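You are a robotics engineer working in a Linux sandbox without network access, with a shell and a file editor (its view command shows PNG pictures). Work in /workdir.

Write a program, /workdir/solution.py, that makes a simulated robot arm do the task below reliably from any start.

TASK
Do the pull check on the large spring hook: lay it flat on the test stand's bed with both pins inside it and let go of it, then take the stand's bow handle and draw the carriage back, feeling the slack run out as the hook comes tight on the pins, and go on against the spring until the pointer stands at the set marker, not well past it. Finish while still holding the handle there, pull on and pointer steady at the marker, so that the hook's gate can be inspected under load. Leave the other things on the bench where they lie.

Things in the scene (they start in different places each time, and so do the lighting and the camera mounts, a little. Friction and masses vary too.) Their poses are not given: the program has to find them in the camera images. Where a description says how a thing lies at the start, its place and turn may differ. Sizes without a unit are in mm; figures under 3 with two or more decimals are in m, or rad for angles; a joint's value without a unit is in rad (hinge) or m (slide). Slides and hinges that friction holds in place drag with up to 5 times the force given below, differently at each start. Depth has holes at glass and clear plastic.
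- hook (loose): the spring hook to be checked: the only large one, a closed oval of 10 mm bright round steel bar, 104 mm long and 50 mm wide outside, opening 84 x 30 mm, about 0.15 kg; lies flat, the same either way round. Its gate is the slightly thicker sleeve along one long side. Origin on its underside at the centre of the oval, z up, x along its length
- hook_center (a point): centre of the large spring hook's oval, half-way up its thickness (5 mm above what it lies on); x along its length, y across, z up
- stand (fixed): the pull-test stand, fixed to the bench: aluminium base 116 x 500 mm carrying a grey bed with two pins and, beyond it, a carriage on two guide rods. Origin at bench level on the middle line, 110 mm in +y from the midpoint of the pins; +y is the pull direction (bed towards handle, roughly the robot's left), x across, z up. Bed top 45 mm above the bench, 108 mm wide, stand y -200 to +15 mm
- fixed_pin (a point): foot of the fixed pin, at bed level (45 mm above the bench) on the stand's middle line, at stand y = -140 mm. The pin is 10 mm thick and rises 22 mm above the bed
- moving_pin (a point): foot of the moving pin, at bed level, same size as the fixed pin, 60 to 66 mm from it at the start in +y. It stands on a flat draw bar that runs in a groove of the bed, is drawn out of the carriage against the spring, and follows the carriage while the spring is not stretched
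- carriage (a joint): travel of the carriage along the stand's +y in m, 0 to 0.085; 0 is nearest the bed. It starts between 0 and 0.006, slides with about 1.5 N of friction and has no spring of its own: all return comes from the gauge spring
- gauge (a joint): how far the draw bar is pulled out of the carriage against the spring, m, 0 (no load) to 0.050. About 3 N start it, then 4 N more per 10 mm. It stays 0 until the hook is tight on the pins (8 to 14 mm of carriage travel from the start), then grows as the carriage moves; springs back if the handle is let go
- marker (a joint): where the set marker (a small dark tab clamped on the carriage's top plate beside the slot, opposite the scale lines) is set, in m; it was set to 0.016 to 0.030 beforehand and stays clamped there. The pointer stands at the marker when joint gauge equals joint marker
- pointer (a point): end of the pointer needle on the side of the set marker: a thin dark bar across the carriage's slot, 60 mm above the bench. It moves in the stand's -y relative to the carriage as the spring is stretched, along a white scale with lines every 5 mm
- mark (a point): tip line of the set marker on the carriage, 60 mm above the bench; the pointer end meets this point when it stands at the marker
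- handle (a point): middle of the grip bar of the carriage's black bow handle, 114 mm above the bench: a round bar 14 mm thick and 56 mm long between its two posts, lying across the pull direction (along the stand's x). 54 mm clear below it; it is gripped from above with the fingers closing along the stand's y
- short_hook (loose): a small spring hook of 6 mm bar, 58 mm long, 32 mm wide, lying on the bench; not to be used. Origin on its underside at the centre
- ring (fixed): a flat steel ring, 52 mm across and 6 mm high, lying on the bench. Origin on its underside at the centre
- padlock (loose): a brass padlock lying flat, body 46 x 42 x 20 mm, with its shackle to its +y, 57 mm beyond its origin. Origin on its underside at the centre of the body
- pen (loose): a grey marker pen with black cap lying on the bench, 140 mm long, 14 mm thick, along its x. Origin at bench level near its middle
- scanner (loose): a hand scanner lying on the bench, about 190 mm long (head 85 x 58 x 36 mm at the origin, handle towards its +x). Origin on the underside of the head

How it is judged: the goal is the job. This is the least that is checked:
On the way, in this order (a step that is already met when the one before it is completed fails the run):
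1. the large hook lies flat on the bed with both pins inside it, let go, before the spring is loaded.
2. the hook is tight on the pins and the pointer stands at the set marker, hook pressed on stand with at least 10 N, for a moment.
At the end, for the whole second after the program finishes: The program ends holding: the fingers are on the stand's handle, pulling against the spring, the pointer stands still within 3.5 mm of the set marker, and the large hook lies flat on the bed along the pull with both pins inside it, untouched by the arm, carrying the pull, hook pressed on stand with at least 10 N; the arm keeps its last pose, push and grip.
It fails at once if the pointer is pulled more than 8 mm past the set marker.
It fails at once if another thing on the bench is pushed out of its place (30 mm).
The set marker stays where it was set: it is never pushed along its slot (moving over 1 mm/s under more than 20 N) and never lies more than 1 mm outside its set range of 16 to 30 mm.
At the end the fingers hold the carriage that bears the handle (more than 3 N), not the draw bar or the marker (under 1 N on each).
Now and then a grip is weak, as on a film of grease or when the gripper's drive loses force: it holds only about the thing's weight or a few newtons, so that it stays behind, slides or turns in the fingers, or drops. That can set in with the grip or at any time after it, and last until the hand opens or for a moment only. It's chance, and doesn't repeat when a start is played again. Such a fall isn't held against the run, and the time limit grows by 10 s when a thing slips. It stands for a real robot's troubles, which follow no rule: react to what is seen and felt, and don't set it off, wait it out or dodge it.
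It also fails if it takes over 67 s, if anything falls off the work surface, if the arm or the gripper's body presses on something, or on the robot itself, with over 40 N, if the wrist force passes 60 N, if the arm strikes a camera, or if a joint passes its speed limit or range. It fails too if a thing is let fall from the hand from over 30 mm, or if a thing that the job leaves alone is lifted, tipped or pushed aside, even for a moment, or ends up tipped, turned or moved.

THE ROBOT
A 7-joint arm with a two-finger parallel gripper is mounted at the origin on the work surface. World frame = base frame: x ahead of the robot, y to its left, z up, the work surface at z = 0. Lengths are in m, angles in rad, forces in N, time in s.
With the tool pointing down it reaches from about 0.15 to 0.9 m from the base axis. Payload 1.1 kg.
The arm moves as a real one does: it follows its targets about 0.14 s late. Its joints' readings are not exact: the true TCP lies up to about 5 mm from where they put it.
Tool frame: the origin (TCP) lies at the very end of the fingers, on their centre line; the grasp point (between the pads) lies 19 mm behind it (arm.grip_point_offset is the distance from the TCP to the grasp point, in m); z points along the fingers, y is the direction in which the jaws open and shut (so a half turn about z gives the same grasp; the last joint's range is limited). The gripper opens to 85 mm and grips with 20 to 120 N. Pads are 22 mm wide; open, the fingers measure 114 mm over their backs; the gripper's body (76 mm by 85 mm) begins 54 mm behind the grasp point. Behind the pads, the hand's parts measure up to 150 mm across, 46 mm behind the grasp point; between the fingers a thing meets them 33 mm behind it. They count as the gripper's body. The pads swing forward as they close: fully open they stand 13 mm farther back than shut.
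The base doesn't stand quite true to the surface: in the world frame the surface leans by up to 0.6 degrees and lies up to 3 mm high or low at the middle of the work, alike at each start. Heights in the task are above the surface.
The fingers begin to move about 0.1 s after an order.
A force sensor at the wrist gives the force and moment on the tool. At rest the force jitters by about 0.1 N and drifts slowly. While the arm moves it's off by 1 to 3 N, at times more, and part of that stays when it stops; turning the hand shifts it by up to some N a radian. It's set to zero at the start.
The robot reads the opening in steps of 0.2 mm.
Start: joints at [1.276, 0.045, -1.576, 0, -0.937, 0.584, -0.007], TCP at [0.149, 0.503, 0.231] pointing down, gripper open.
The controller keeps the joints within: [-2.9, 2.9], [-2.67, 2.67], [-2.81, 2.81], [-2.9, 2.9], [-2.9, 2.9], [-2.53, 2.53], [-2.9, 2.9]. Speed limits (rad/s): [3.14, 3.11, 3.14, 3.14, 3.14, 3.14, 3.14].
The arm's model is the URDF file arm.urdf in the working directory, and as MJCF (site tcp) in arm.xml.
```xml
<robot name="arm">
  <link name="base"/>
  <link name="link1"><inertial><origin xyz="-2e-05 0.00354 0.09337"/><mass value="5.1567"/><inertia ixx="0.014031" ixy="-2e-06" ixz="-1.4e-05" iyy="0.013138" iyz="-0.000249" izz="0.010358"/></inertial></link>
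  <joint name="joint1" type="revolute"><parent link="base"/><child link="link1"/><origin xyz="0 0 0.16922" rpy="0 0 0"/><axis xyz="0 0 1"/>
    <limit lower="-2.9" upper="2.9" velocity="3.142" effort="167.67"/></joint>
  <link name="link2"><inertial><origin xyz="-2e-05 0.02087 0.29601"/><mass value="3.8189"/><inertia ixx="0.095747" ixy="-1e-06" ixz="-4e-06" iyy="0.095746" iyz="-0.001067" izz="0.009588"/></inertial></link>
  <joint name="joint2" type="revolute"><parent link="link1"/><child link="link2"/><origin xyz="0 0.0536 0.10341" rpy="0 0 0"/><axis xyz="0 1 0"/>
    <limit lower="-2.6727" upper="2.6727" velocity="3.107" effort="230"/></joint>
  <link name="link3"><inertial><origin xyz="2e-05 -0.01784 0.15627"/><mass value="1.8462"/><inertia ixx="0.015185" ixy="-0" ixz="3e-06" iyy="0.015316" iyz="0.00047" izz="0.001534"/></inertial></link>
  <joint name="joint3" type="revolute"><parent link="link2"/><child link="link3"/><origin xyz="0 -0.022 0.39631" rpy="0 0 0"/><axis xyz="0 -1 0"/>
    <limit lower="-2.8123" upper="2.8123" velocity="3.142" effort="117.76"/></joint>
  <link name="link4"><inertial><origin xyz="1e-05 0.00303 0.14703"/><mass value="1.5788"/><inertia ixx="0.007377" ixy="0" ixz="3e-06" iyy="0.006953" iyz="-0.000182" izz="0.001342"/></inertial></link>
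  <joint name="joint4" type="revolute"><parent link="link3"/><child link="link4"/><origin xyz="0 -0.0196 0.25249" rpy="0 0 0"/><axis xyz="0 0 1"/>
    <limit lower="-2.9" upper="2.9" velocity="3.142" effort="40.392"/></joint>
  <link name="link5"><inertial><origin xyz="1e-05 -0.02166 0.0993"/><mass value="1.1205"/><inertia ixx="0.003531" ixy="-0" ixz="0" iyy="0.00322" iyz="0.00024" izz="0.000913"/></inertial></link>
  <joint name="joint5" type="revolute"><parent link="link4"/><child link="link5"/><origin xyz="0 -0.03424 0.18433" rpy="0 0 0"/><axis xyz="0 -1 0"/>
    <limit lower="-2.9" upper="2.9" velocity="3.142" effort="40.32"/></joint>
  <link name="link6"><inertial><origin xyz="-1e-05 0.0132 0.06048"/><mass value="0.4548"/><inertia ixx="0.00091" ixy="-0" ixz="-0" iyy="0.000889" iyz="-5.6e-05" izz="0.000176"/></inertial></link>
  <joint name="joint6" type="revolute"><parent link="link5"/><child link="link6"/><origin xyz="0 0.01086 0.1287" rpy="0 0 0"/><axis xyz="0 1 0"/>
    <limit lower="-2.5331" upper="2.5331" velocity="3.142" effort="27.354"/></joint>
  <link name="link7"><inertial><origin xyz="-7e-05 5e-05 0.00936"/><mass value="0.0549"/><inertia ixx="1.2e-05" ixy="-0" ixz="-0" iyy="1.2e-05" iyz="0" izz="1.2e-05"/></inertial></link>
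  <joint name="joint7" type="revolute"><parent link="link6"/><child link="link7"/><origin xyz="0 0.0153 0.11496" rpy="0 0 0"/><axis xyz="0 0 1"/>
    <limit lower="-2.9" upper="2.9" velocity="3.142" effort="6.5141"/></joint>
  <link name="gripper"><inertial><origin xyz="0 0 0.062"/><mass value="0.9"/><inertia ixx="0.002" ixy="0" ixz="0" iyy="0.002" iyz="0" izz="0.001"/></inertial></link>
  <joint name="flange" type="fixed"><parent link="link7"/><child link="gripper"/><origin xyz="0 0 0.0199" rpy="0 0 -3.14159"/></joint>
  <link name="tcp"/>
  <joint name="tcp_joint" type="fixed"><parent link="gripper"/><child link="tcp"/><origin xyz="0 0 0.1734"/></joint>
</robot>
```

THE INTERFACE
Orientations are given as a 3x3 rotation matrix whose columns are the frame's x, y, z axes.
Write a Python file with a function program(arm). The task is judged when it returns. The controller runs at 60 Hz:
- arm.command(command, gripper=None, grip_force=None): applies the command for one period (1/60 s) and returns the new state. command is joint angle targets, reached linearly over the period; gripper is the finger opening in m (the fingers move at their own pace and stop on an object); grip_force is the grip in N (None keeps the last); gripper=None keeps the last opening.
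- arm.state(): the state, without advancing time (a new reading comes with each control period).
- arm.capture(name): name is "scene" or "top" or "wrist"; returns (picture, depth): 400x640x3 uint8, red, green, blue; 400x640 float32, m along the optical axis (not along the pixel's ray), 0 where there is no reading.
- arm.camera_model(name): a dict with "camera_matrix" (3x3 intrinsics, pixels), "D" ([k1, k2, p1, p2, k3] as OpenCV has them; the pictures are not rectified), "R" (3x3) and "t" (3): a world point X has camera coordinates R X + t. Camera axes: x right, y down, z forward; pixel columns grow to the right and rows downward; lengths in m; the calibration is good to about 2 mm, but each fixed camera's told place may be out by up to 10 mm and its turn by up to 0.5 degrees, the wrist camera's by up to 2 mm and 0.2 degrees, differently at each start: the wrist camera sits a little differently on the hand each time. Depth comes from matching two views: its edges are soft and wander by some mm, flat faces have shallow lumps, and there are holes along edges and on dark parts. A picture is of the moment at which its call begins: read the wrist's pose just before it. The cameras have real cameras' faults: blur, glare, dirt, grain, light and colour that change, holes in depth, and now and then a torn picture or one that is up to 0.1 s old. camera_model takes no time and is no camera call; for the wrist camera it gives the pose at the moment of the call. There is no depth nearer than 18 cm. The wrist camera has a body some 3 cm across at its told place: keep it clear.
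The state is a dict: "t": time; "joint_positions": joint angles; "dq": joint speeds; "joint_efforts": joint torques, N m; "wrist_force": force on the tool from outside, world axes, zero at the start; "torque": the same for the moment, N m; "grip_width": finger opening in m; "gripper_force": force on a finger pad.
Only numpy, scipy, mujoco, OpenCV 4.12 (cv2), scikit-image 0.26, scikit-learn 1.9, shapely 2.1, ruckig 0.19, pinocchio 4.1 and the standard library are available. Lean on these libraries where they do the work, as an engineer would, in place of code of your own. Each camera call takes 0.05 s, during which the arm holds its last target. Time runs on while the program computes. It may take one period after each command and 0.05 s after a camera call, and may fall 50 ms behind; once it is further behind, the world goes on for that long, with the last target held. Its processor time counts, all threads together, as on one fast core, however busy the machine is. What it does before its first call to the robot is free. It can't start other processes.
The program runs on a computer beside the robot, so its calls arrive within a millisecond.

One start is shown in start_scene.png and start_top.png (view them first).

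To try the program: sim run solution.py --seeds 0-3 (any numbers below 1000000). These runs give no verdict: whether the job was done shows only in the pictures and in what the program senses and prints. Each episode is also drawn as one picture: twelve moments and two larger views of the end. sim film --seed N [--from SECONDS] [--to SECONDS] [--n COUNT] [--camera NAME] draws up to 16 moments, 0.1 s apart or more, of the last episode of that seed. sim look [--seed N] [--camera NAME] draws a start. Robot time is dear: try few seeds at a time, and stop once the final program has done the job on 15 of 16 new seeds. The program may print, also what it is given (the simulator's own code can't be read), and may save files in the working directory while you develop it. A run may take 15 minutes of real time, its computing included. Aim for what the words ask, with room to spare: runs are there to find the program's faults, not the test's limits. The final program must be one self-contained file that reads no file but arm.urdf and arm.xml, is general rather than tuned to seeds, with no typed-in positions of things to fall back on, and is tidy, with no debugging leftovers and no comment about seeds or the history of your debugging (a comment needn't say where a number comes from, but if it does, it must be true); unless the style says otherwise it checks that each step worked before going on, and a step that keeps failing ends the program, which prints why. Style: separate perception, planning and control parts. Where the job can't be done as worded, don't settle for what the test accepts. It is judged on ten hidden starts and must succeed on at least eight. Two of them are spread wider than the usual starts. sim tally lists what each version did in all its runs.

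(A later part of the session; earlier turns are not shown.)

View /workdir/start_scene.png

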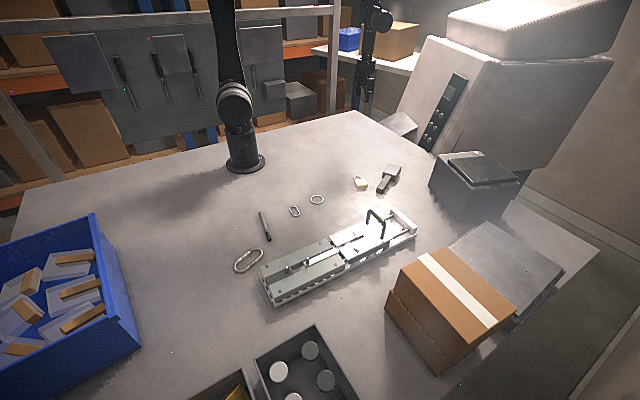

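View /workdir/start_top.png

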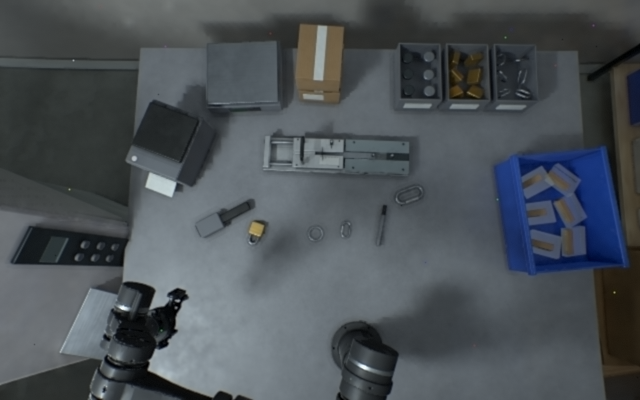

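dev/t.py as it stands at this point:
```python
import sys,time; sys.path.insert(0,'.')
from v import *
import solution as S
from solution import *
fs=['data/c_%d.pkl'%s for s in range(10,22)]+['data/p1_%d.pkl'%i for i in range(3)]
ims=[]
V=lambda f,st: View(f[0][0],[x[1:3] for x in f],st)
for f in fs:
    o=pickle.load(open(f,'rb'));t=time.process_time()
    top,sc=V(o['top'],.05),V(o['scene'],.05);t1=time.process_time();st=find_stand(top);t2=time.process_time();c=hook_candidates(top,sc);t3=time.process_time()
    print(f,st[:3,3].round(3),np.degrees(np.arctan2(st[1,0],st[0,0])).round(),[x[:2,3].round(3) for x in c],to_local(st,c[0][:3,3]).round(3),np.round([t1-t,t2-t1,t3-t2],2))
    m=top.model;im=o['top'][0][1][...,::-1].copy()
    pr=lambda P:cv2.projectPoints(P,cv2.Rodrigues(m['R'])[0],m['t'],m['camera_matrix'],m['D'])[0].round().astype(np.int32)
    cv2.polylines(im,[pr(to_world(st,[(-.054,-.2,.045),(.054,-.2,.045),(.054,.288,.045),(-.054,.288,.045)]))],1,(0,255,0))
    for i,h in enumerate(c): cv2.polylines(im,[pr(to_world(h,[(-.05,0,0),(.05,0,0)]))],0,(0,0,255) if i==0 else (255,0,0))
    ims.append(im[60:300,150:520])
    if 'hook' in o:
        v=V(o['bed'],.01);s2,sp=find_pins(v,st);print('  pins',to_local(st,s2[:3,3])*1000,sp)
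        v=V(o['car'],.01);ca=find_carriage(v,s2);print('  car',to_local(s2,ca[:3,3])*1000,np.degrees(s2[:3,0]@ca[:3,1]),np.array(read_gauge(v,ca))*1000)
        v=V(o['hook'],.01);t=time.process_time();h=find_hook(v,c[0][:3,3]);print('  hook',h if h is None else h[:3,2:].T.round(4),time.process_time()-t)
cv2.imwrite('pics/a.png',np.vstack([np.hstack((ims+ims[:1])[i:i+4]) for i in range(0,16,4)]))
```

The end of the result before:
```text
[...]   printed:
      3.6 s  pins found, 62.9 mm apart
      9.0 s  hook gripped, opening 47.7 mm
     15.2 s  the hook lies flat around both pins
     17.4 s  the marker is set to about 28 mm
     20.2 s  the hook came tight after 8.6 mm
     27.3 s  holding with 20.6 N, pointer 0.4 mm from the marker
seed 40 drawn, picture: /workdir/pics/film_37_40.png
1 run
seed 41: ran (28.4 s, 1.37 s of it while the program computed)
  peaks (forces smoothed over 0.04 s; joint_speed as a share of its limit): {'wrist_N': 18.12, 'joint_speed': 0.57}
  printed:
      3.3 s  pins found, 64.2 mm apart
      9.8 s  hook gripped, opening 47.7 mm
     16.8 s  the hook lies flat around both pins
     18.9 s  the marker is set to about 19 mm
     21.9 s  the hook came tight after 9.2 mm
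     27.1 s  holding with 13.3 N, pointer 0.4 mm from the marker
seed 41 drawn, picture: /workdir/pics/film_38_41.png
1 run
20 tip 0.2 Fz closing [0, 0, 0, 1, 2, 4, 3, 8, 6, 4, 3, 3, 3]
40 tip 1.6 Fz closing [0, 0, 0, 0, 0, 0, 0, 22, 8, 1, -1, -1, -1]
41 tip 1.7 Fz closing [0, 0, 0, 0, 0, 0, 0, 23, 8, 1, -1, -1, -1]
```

```bash
cd /workdir; md5sum solution.py; sim run solution.py --seeds 1000-1003; sim run solution.py --seeds 1004-1007
```

```text
7c6016a8aa9bea0321200847574728e4  solution.py
seed 1000: ran (27.48 s, 1.18 s of it while the program computed)
  peaks (forces smoothed over 0.04 s; joint_speed as a share of its limit): {'wrist_N': 18.84, 'joint_speed': 0.55}
  printed:
      3.6 s  pins found, 62.1 mm apart
      9.4 s  hook gripped, opening 47.7 mm
     15.9 s  the hook lies flat around both pins
     18.1 s  the marker is set to about 18 mm
     21.2 s  the hook came tight after 11.0 mm
     26.2 s  holding with 14.5 N, pointer 0.6 mm from the marker
seed 1001: ran (28.13 s, 1.18 s of it while the program computed)
  peaks (forces smoothed over 0.04 s; joint_speed as a share of its limit): {'wrist_N': 21.97, 'joint_speed': 0.54}
  printed:
      3.9 s  pins found, 59.8 mm apart
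      9.6 s  hook gripped, opening 47.7 mm
     16.1 s  the hook lies flat around both pins
     18.3 s  the marker is set to about 17 mm
     21.9 s  the hook came tight after 14.4 mm
     26.8 s  holding with 15.9 N, pointer 0.0 mm from the marker
seed 1002: ran (29.27 s, 1.29 s of it while the program computed)
  peaks (forces smoothed over 0.04 s; joint_speed as a share of its limit): {'wrist_N': 19.49, 'joint_speed': 0.55}
  printed:
      3.8 s  pins found, 60.9 mm apart
     10.1 s  hook gripped, opening 47.7 mm
     16.8 s  the hook lies flat around both pins
     19.1 s  the marker is set to about 23 mm
     22.4 s  the hook came tight after 12.0 mm
     28.0 s  holding with 16.4 N, pointer 0.4 mm from the marker
seed 1003: ran (28.67 s, 1.23 s of it while the program computed)
  peaks (forces smoothed over 0.04 s; joint_speed as a share of its limit): {'wrist_N': 25.05, 'joint_speed': 0.54}
  printed:
      3.8 s  pins found, 63.5 mm apart
      9.7 s  hook gripped, opening 47.7 mm
     16.1 s  the hook lies flat around both pins
     18.4 s  the marker is set to about 26 mm
     21.6 s  the hook came tight after 9.1 mm
     27.4 s  holding with 19.1 N, pointer 0.2 mm from the marker
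seed 1000 drawn, picture: /workdir/pics/film_42_1000.png
seed 1001 drawn, picture: /workdir/pics/film_42_1001.png
seed 1002 drawn, picture: /workdir/pics/film_42_1002.png
seed 1003 drawn, picture: /workdir/pics/film_42_1003.png
4 run
seed 1004: ran (37.2 s, 1.43 s of it while the program computed)
  peaks (forces smoothed over 0.04 s; joint_speed as a share of its limit): {'wrist_N': 21.07, 'joint_speed': 0.54}
  printed:
      3.7 s  pins found, 62.9 mm apart
      9.5 s  hook gripped, opening 47.7 mm
     11.4 s  laying the hook: the grip gave way
     18.1 s  hook gripped, opening 47.7 mm
     24.6 s  the hook lies flat around both pins
     26.8 s  the marker is set to about 26 mm
     30.0 s  the hook came tight after 10.4 mm
     35.9 s  holding with 17.8 N, pointer 0.6 mm from the marker
seed 1005: ran (30.25 s, 1.32 s of it while the program computed)
  peaks (forces smoothed over 0.04 s; joint_speed as a share of its limit): {'wrist_N': 24.28, 'joint_speed': 0.55}
  printed:
      3.5 s  pins found, 63.7 mm apart
      9.8 s  hook gripped, opening 47.7 mm
     16.6 s  the hook lies flat around both pins
     18.8 s  the marker is set to about 29 mm
     21.8 s  the hook came tight after 9.4 mm
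     28.9 s  holding with 20.0 N, pointer 0.5 mm from the marker
seed 1006: ran (34.6 s, 1.32 s of it while the program computed)
  peaks (forces smoothed over 0.04 s; joint_speed as a share of its limit): {'wrist_N': 20.0, 'joint_speed': 0.59}
  printed:
      3.6 s  pins found, 63.4 mm apart
     12.8 s  hook gripped, opening 47.7 mm
     22.1 s  the hook lies flat around both pins
     24.3 s  the marker is set to about 20 mm
     27.2 s  the hook came tight after 8.6 mm
     33.3 s  holding with 17.0 N, pointer 0.2 mm from the marker
seed 1007: ran (31.58 s, 1.35 s of it while the program computed)
  peaks (forces smoothed over 0.04 s; joint_speed as a share of its limit): {'wrist_N': 21.66, 'joint_speed': 0.58}
  printed:
      3.6 s  pins found, 62.4 mm apart
     10.6 s  hook gripped, opening 47.7 mm
     18.1 s  the hook lies flat around both pins
     20.3 s  the marker is set to about 28 mm
     23.2 s  the hook came tight after 9.7 mm
     30.3 s  holding with 17.3 N, pointer 0.4 mm from the marker
seed 1004 drawn, picture: /workdir/pics/film_46_1004.png
seed 1005 drawn, picture: /workdir/pics/film_46_1005.png
seed 1006 drawn, picture: /workdir/pics/film_46_1006.png
seed 1007 drawn, picture: /workdir/pics/film_46_1007.png
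4 run
```

```bash
cd /workdir; sim run solution.py --seeds 1008-1011; sim run solution.py --seeds 1012-1015
```

View /workdir/pics/film_46_1006.png

```text
seed 1008: ran (30.36 s, 1.24 s of it while the program computed)
  peaks (forces smoothed over 0.04 s; joint_speed as a share of its limit): {'wrist_N': 25.22, 'joint_speed': 0.57}
  printed:
      3.9 s  pins found, 64.6 mm apart
     10.8 s  hook gripped, opening 47.7 mm
     18.2 s  the hook lies flat around both pins
     20.4 s  the marker is set to about 26 mm
     23.3 s  the hook came tight after 7.0 mm
     29.1 s  holding with 18.2 N, pointer 0.4 mm from the marker
seed 1009: ran (28.32 s, 1.3 s of it while the program computed)
  peaks (forces smoothed over 0.04 s; joint_speed as a share of its limit): {'wrist_N': 18.36, 'joint_speed': 0.55}
  printed:
      3.7 s  pins found, 64.2 mm apart
      9.2 s  hook gripped, opening 47.7 mm
     15.3 s  the hook lies flat around both pins
     17.6 s  the marker is set to about 25 mm
     20.4 s  the hook came tight after 7.5 mm
     27.0 s  holding with 15.7 N, pointer 0.0 mm from the marker
seed 1010: ran (29.02 s, 1.3 s of it while the program computed)
  peaks (forces smoothed over 0.04 s; joint_speed as a share of its limit): {'wrist_N': 22.11, 'joint_speed': 0.54}
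  printed:
      3.7 s  pins found, 63.9 mm apart
      9.3 s  hook gripped, opening 47.7 mm
     15.5 s  the hook lies flat around both pins
     17.7 s  the marker is set to about 25 mm
     21.0 s  the hook came tight after 9.3 mm
     27.7 s  holding with 19.7 N, pointer 0.9 mm from the marker
seed 1011: ran (27.52 s, 1.14 s of it while the program computed)
  peaks (forces smoothed over 0.04 s; joint_speed as a share of its limit): {'wrist_N': 21.32, 'joint_speed': 0.55}
  printed:
      3.6 s  pins found, 59.1 mm apart
      9.2 s  hook gripped, opening 47.7 mm
     15.4 s  the hook lies flat around both pins
     17.6 s  the marker is set to about 19 mm
     21.0 s  the hook came tight after 13.1 mm
     26.2 s  holding with 17.0 N, pointer 0.3 mm from the marker
seed 1008 drawn, picture: /workdir/pics/film_50_1008.png
seed 1009 drawn, picture: /workdir/pics/film_50_1009.png
seed 1010 drawn, picture: /workdir/pics/film_50_1010.png
seed 1011 drawn, picture: /workdir/pics/film_50_1011.png
4 run
seed 1012: ran (41.07 s, 1.4 s of it while the program computed)
  peaks (forces smoothed over 0.04 s; joint_speed as a share of its limit): {'wrist_N': 23.41, 'joint_speed': 0.57}
  printed:
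      3.8 s  pins found, 62.0 mm apart
     10.9 s  hook gripped, opening 47.7 mm
     13.3 s  laying the hook: the grip gave way
     20.8 s  hook gripped, opening 7.5 mm
     28.8 s  the hook lies flat around both pins
     31.1 s  the marker is set to about 23 mm
     34.2 s  the hook came tight after 9.0 mm
     39.8 s  holding with 19.1 N, pointer 0.3 mm from the marker
seed 1013: ran (27.4 s, 1.1 s of it while the program computed)
  peaks (forces smoothed over 0.04 s; joint_speed as a share of its limit): {'wrist_N': 17.2, 'joint_speed': 0.55}
  printed:
      3.6 s  pins found, 63.1 mm apart
      9.3 s  hook gripped, opening 47.7 mm
     15.8 s  the hook lies flat around both pins
     18.0 s  the marker is set to about 19 mm
     21.0 s  the hook came tight after 8.4 mm
     26.1 s  holding with 13.2 N, pointer 0.4 mm from the marker
seed 1014: ran (28.25 s, 1.18 s of it while the program computed)
  peaks (forces smoothed over 0.04 s; joint_speed as a share of its limit): {'wrist_N': 23.02, 'joint_speed': 0.54}
  printed:
      3.5 s  pins found, 61.9 mm apart
      9.8 s  hook gripped, opening 47.7 mm
     16.5 s  the hook lies flat around both pins
     18.7 s  the marker is set to about 17 mm
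     22.0 s  the hook came tight after 11.3 mm
     26.9 s  holding with 17.6 N, pointer 0.2 mm from the marker
seed 1015: ran (28.62 s, 1.47 s of it while the program computed)
  peaks (forces smoothed over 0.04 s; joint_speed as a share of its limit): {'wrist_N': 19.29, 'joint_speed': 0.54}
  printed:
      3.8 s  pins found, 59.4 mm apart
      9.8 s  hook gripped, opening 47.7 mm
     16.1 s  the hook lies flat around both pins
     18.2 s  the marker is set to about 17 mm
     21.6 s  the hook came tight after 15.2 mm
     27.3 s  holding with 13.7 N, pointer 0.2 mm from the marker
seed 1012 drawn, picture: /workdir/pics/film_54_1012.png
seed 1013 drawn, picture: /workdir/pics/film_54_1013.png
seed 1014 drawn, picture: /workdir/pics/film_54_1014.png
seed 1015 drawn, picture: /workdir/pics/film_54_1015.png
4 run
```

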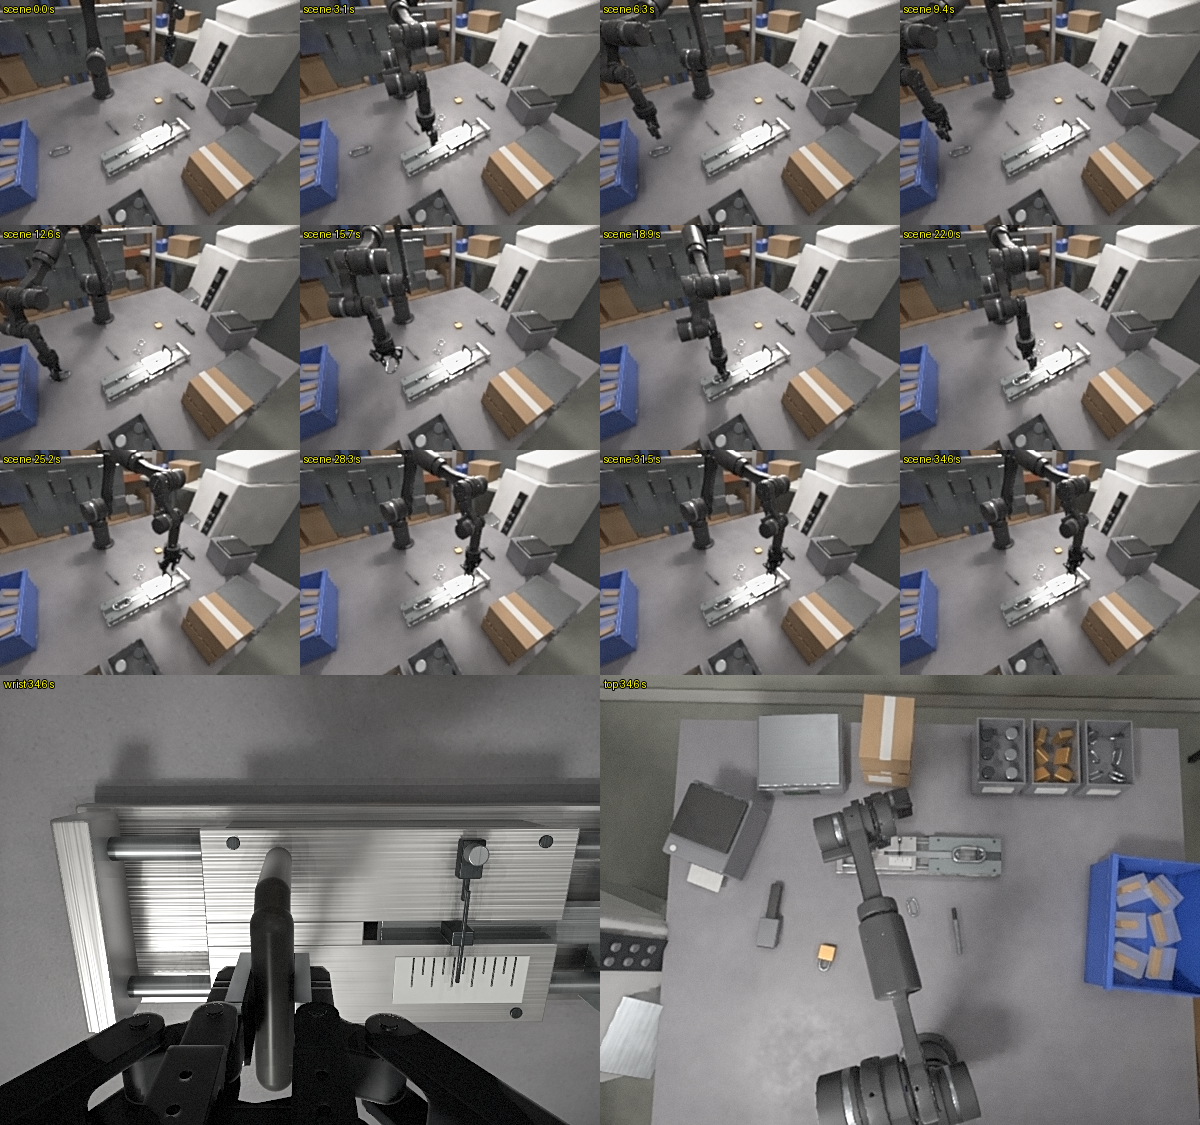

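```bash
cd /workdir; dev/py "
T=[]
for s in range(1000,1016):
  im=cv2.imread(glob.glob('pics/film_*_%d.png'%s)[0]);a=im[810:1030,400:540].copy();b=cv2.resize(im[790:970,860:1060],(244,220),interpolation=cv2.INTER_CUBIC)
  t=np.hstack([a,b]);cv2.putText(t,str(s),(2,14),0,.5,(0,255,0));T.append(t)
cv2.imwrite('pics/a.png',np.vstack([np.hstack(T[i:i+4]) for i in range(0,16,4)]))"; sim film --seed 1012 --from 10.5 --to 14 --n 8 --camera scene; sim film --seed 1004 --from 9.3 --to 11.5 --n 8 --camera wrist; sim tally | tail -8; md5sum solution.py
```

View /workdir/pics/a.png

View /workdir/pics/film_54_1012.png

```text
picture: /workdir/pics/part_1_1012.png
picture: /workdir/pics/part_2_1004.png
version 12, dev/_run.py: 1 runs, on seeds 17; peak wrist force 20 N, highest fall 24 mm, largest shift of a thing to be left alone 0 mm
version 13, dev/_run.py: 1 runs, on seeds 18; peak wrist force 21 N, highest fall 14 mm, largest shift of a thing to be left alone 0 mm
version 14, dev/_run.py: 1 runs, on seeds 30; peak wrist force 19 N, highest fall 4 mm, largest shift of a thing to be left alone 0 mm
version 15, dev/_run.py: 1 runs, on seeds 31; peak wrist force 19 N, highest fall 3 mm, largest shift of a thing to be left alone 0 mm
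version 16, dev/_run.py: 1 runs, on seeds 32; peak wrist force 23 N, highest fall 13 mm, largest shift of a thing to be left alone 0 mm
version 17, dev/_run.py: 1 runs, on seeds 33; peak wrist force 19 N, highest fall 0 mm, largest shift of a thing to be left alone 0 mm
version 18, dev/_run.py: 3 runs, on seeds 20,40-41; peak wrist force 24 N, highest fall 0 mm, largest shift of a thing to be left alone 0 mm
version 19, solution.py as it stands: 16 runs, on seeds 1000-1015; peak wrist force 25 N, highest fall 71 mm, largest shift of a thing to be left alone 0 mm
7c6016a8aa9bea0321200847574728e4  solution.py
```

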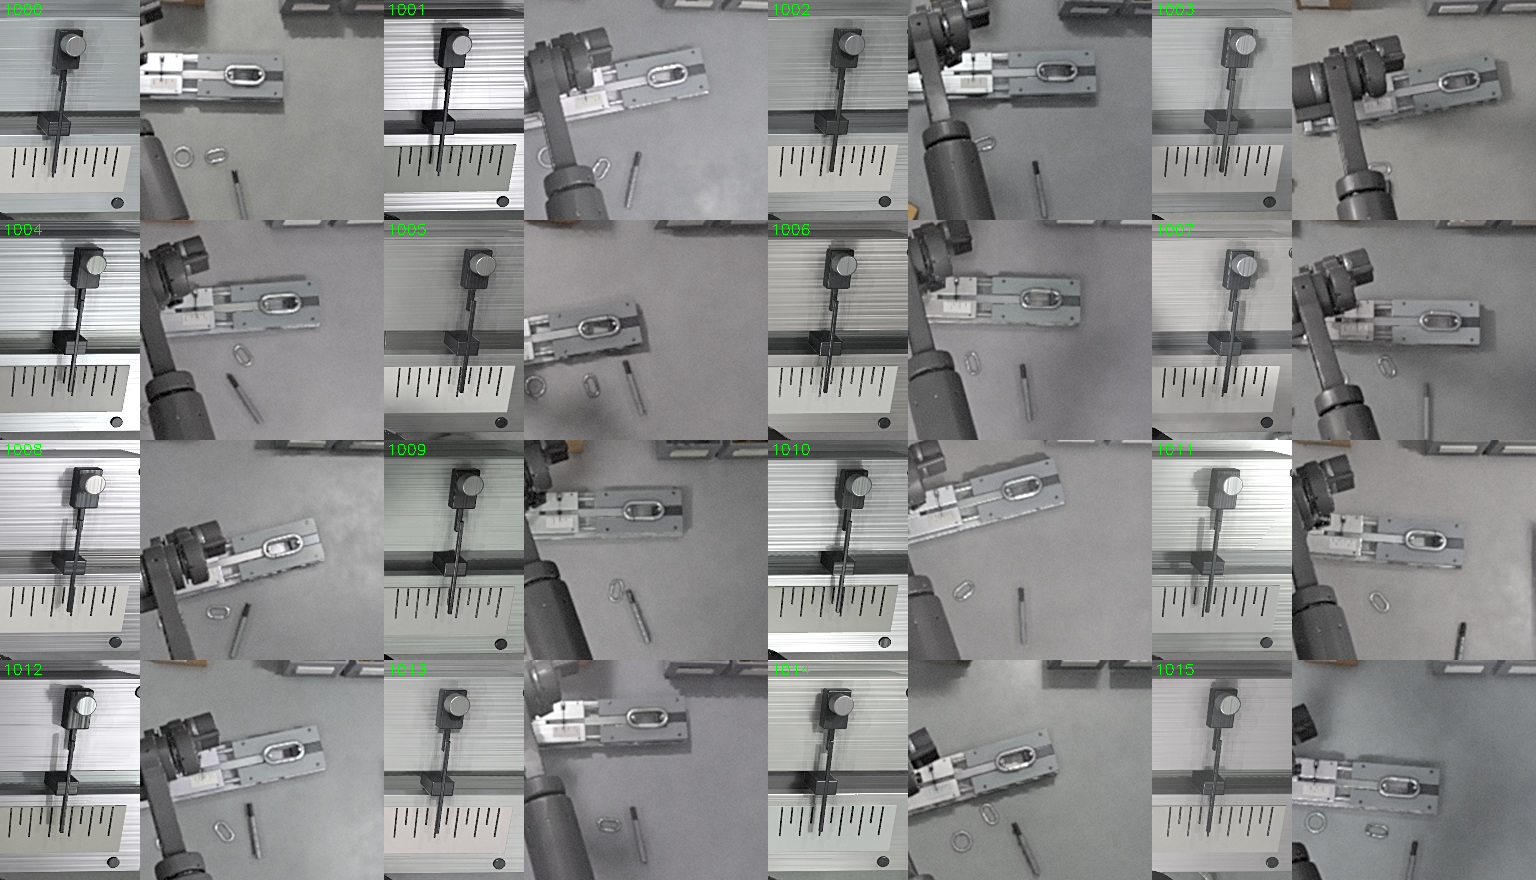

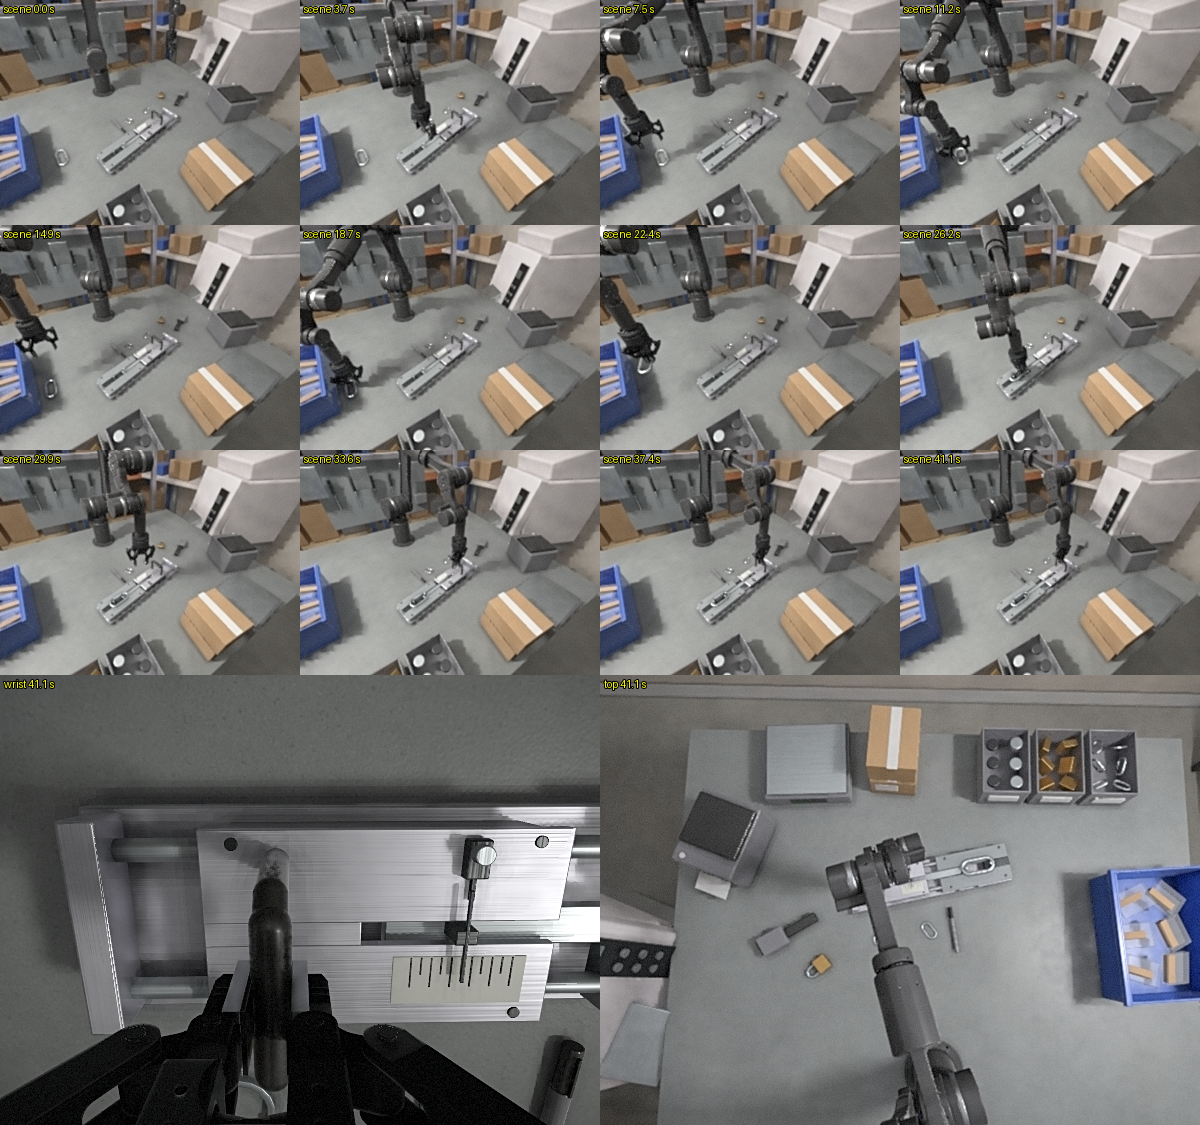

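View /workdir/pics/part_1_1012.png

View /workdir/pics/part_2_1004.png

```bash
cd /workdir; sim film --seed 1012 --from 10.9 --to 12.4 --n 16 --camera wrist; sim run solution.py --seeds 1012; sim run solution.py --seeds 1004; sim tally | tail -1
```

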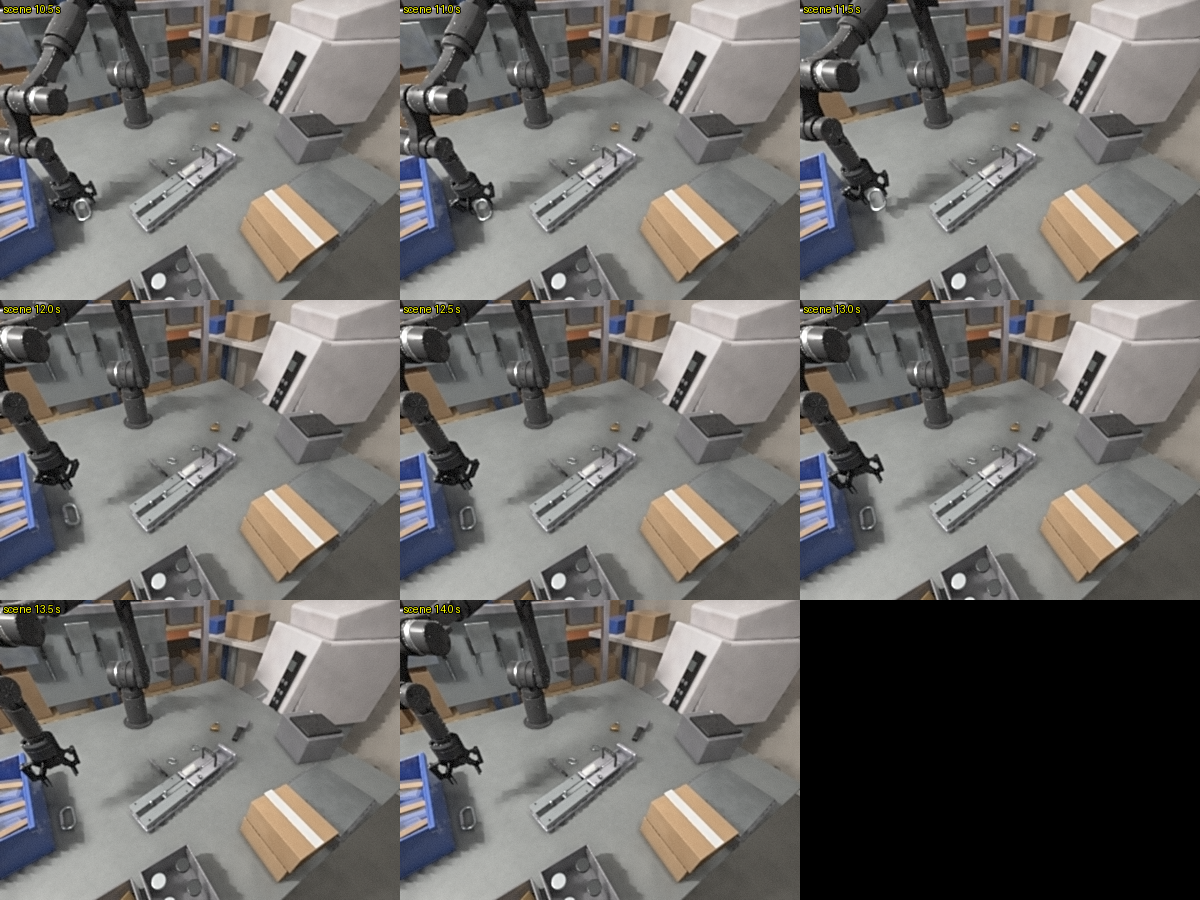

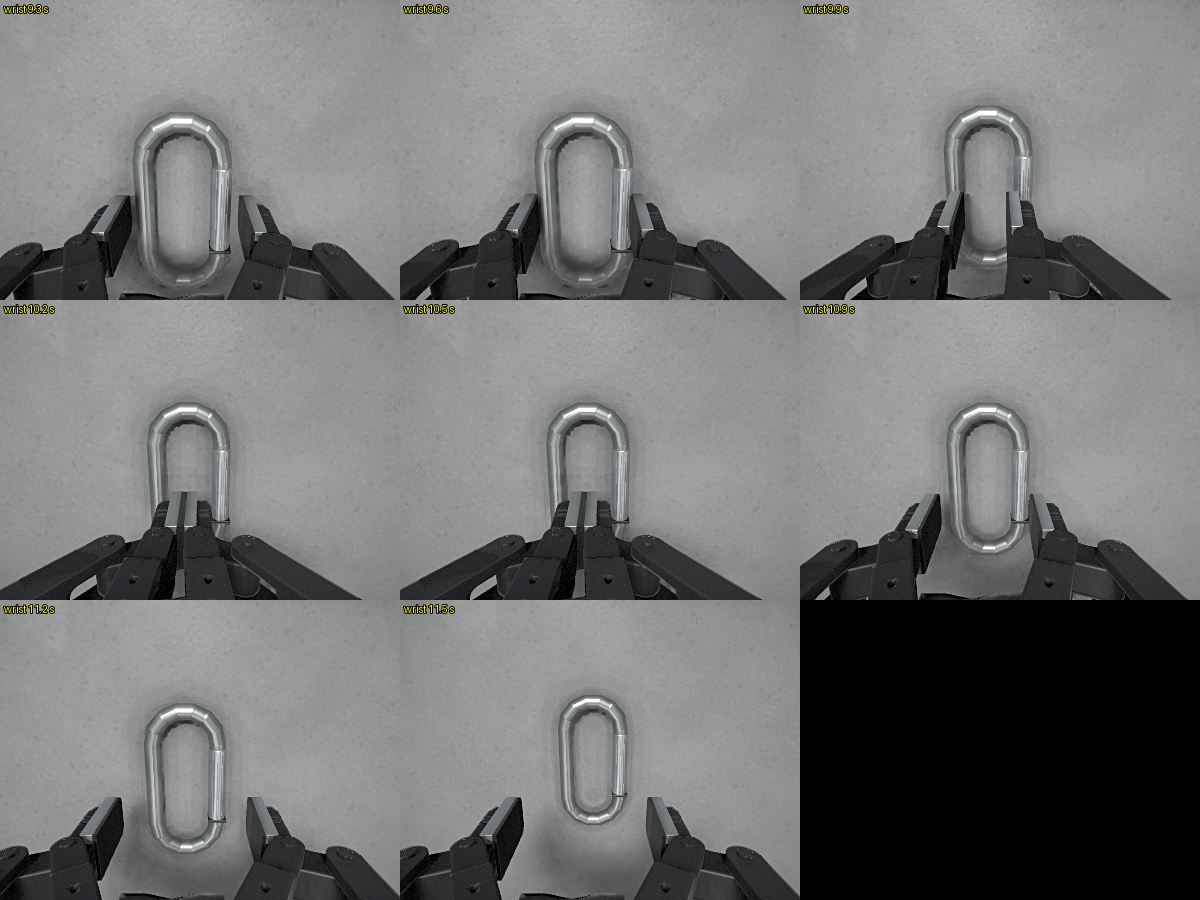

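```text
picture: /workdir/pics/part_3_1012.png
seed 1012: ran (30.93 s, 1.08 s of it while the program computed)
  peaks (forces smoothed over 0.04 s; joint_speed as a share of its limit): {'wrist_N': 23.37, 'joint_speed': 0.59}
  printed:
      3.8 s  pins found, 62.1 mm apart
     10.9 s  hook gripped, opening 47.7 mm
     18.7 s  the hook lies flat around both pins
     20.9 s  the marker is set to about 23 mm
     24.1 s  the hook came tight after 9.2 mm
     29.6 s  holding with 19.3 N, pointer 0.4 mm from the marker
seed 1012 drawn, picture: /workdir/pics/film_55_1012.png
1 run
seed 1004: ran (29.52 s, 1.27 s of it while the program computed)
  peaks (forces smoothed over 0.04 s; joint_speed as a share of its limit): {'wrist_N': 22.01, 'joint_speed': 0.54}
  printed:
      3.7 s  pins found, 62.9 mm apart
      9.5 s  hook gripped, opening 47.7 mm
     16.0 s  the hook lies flat around both pins
     18.2 s  the marker is set to about 26 mm
     21.4 s  the hook came tight after 10.4 mm
     28.2 s  holding with 17.9 N, pointer 0.2 mm from the marker
seed 1004 drawn, picture: /workdir/pics/film_56_1004.png
1 run
version 19, solution.py as it stands: 18 runs, on seeds 1000-1015; peak wrist force 25 N, highest fall 71 mm, largest shift of a thing to be left alone 0 mm
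```

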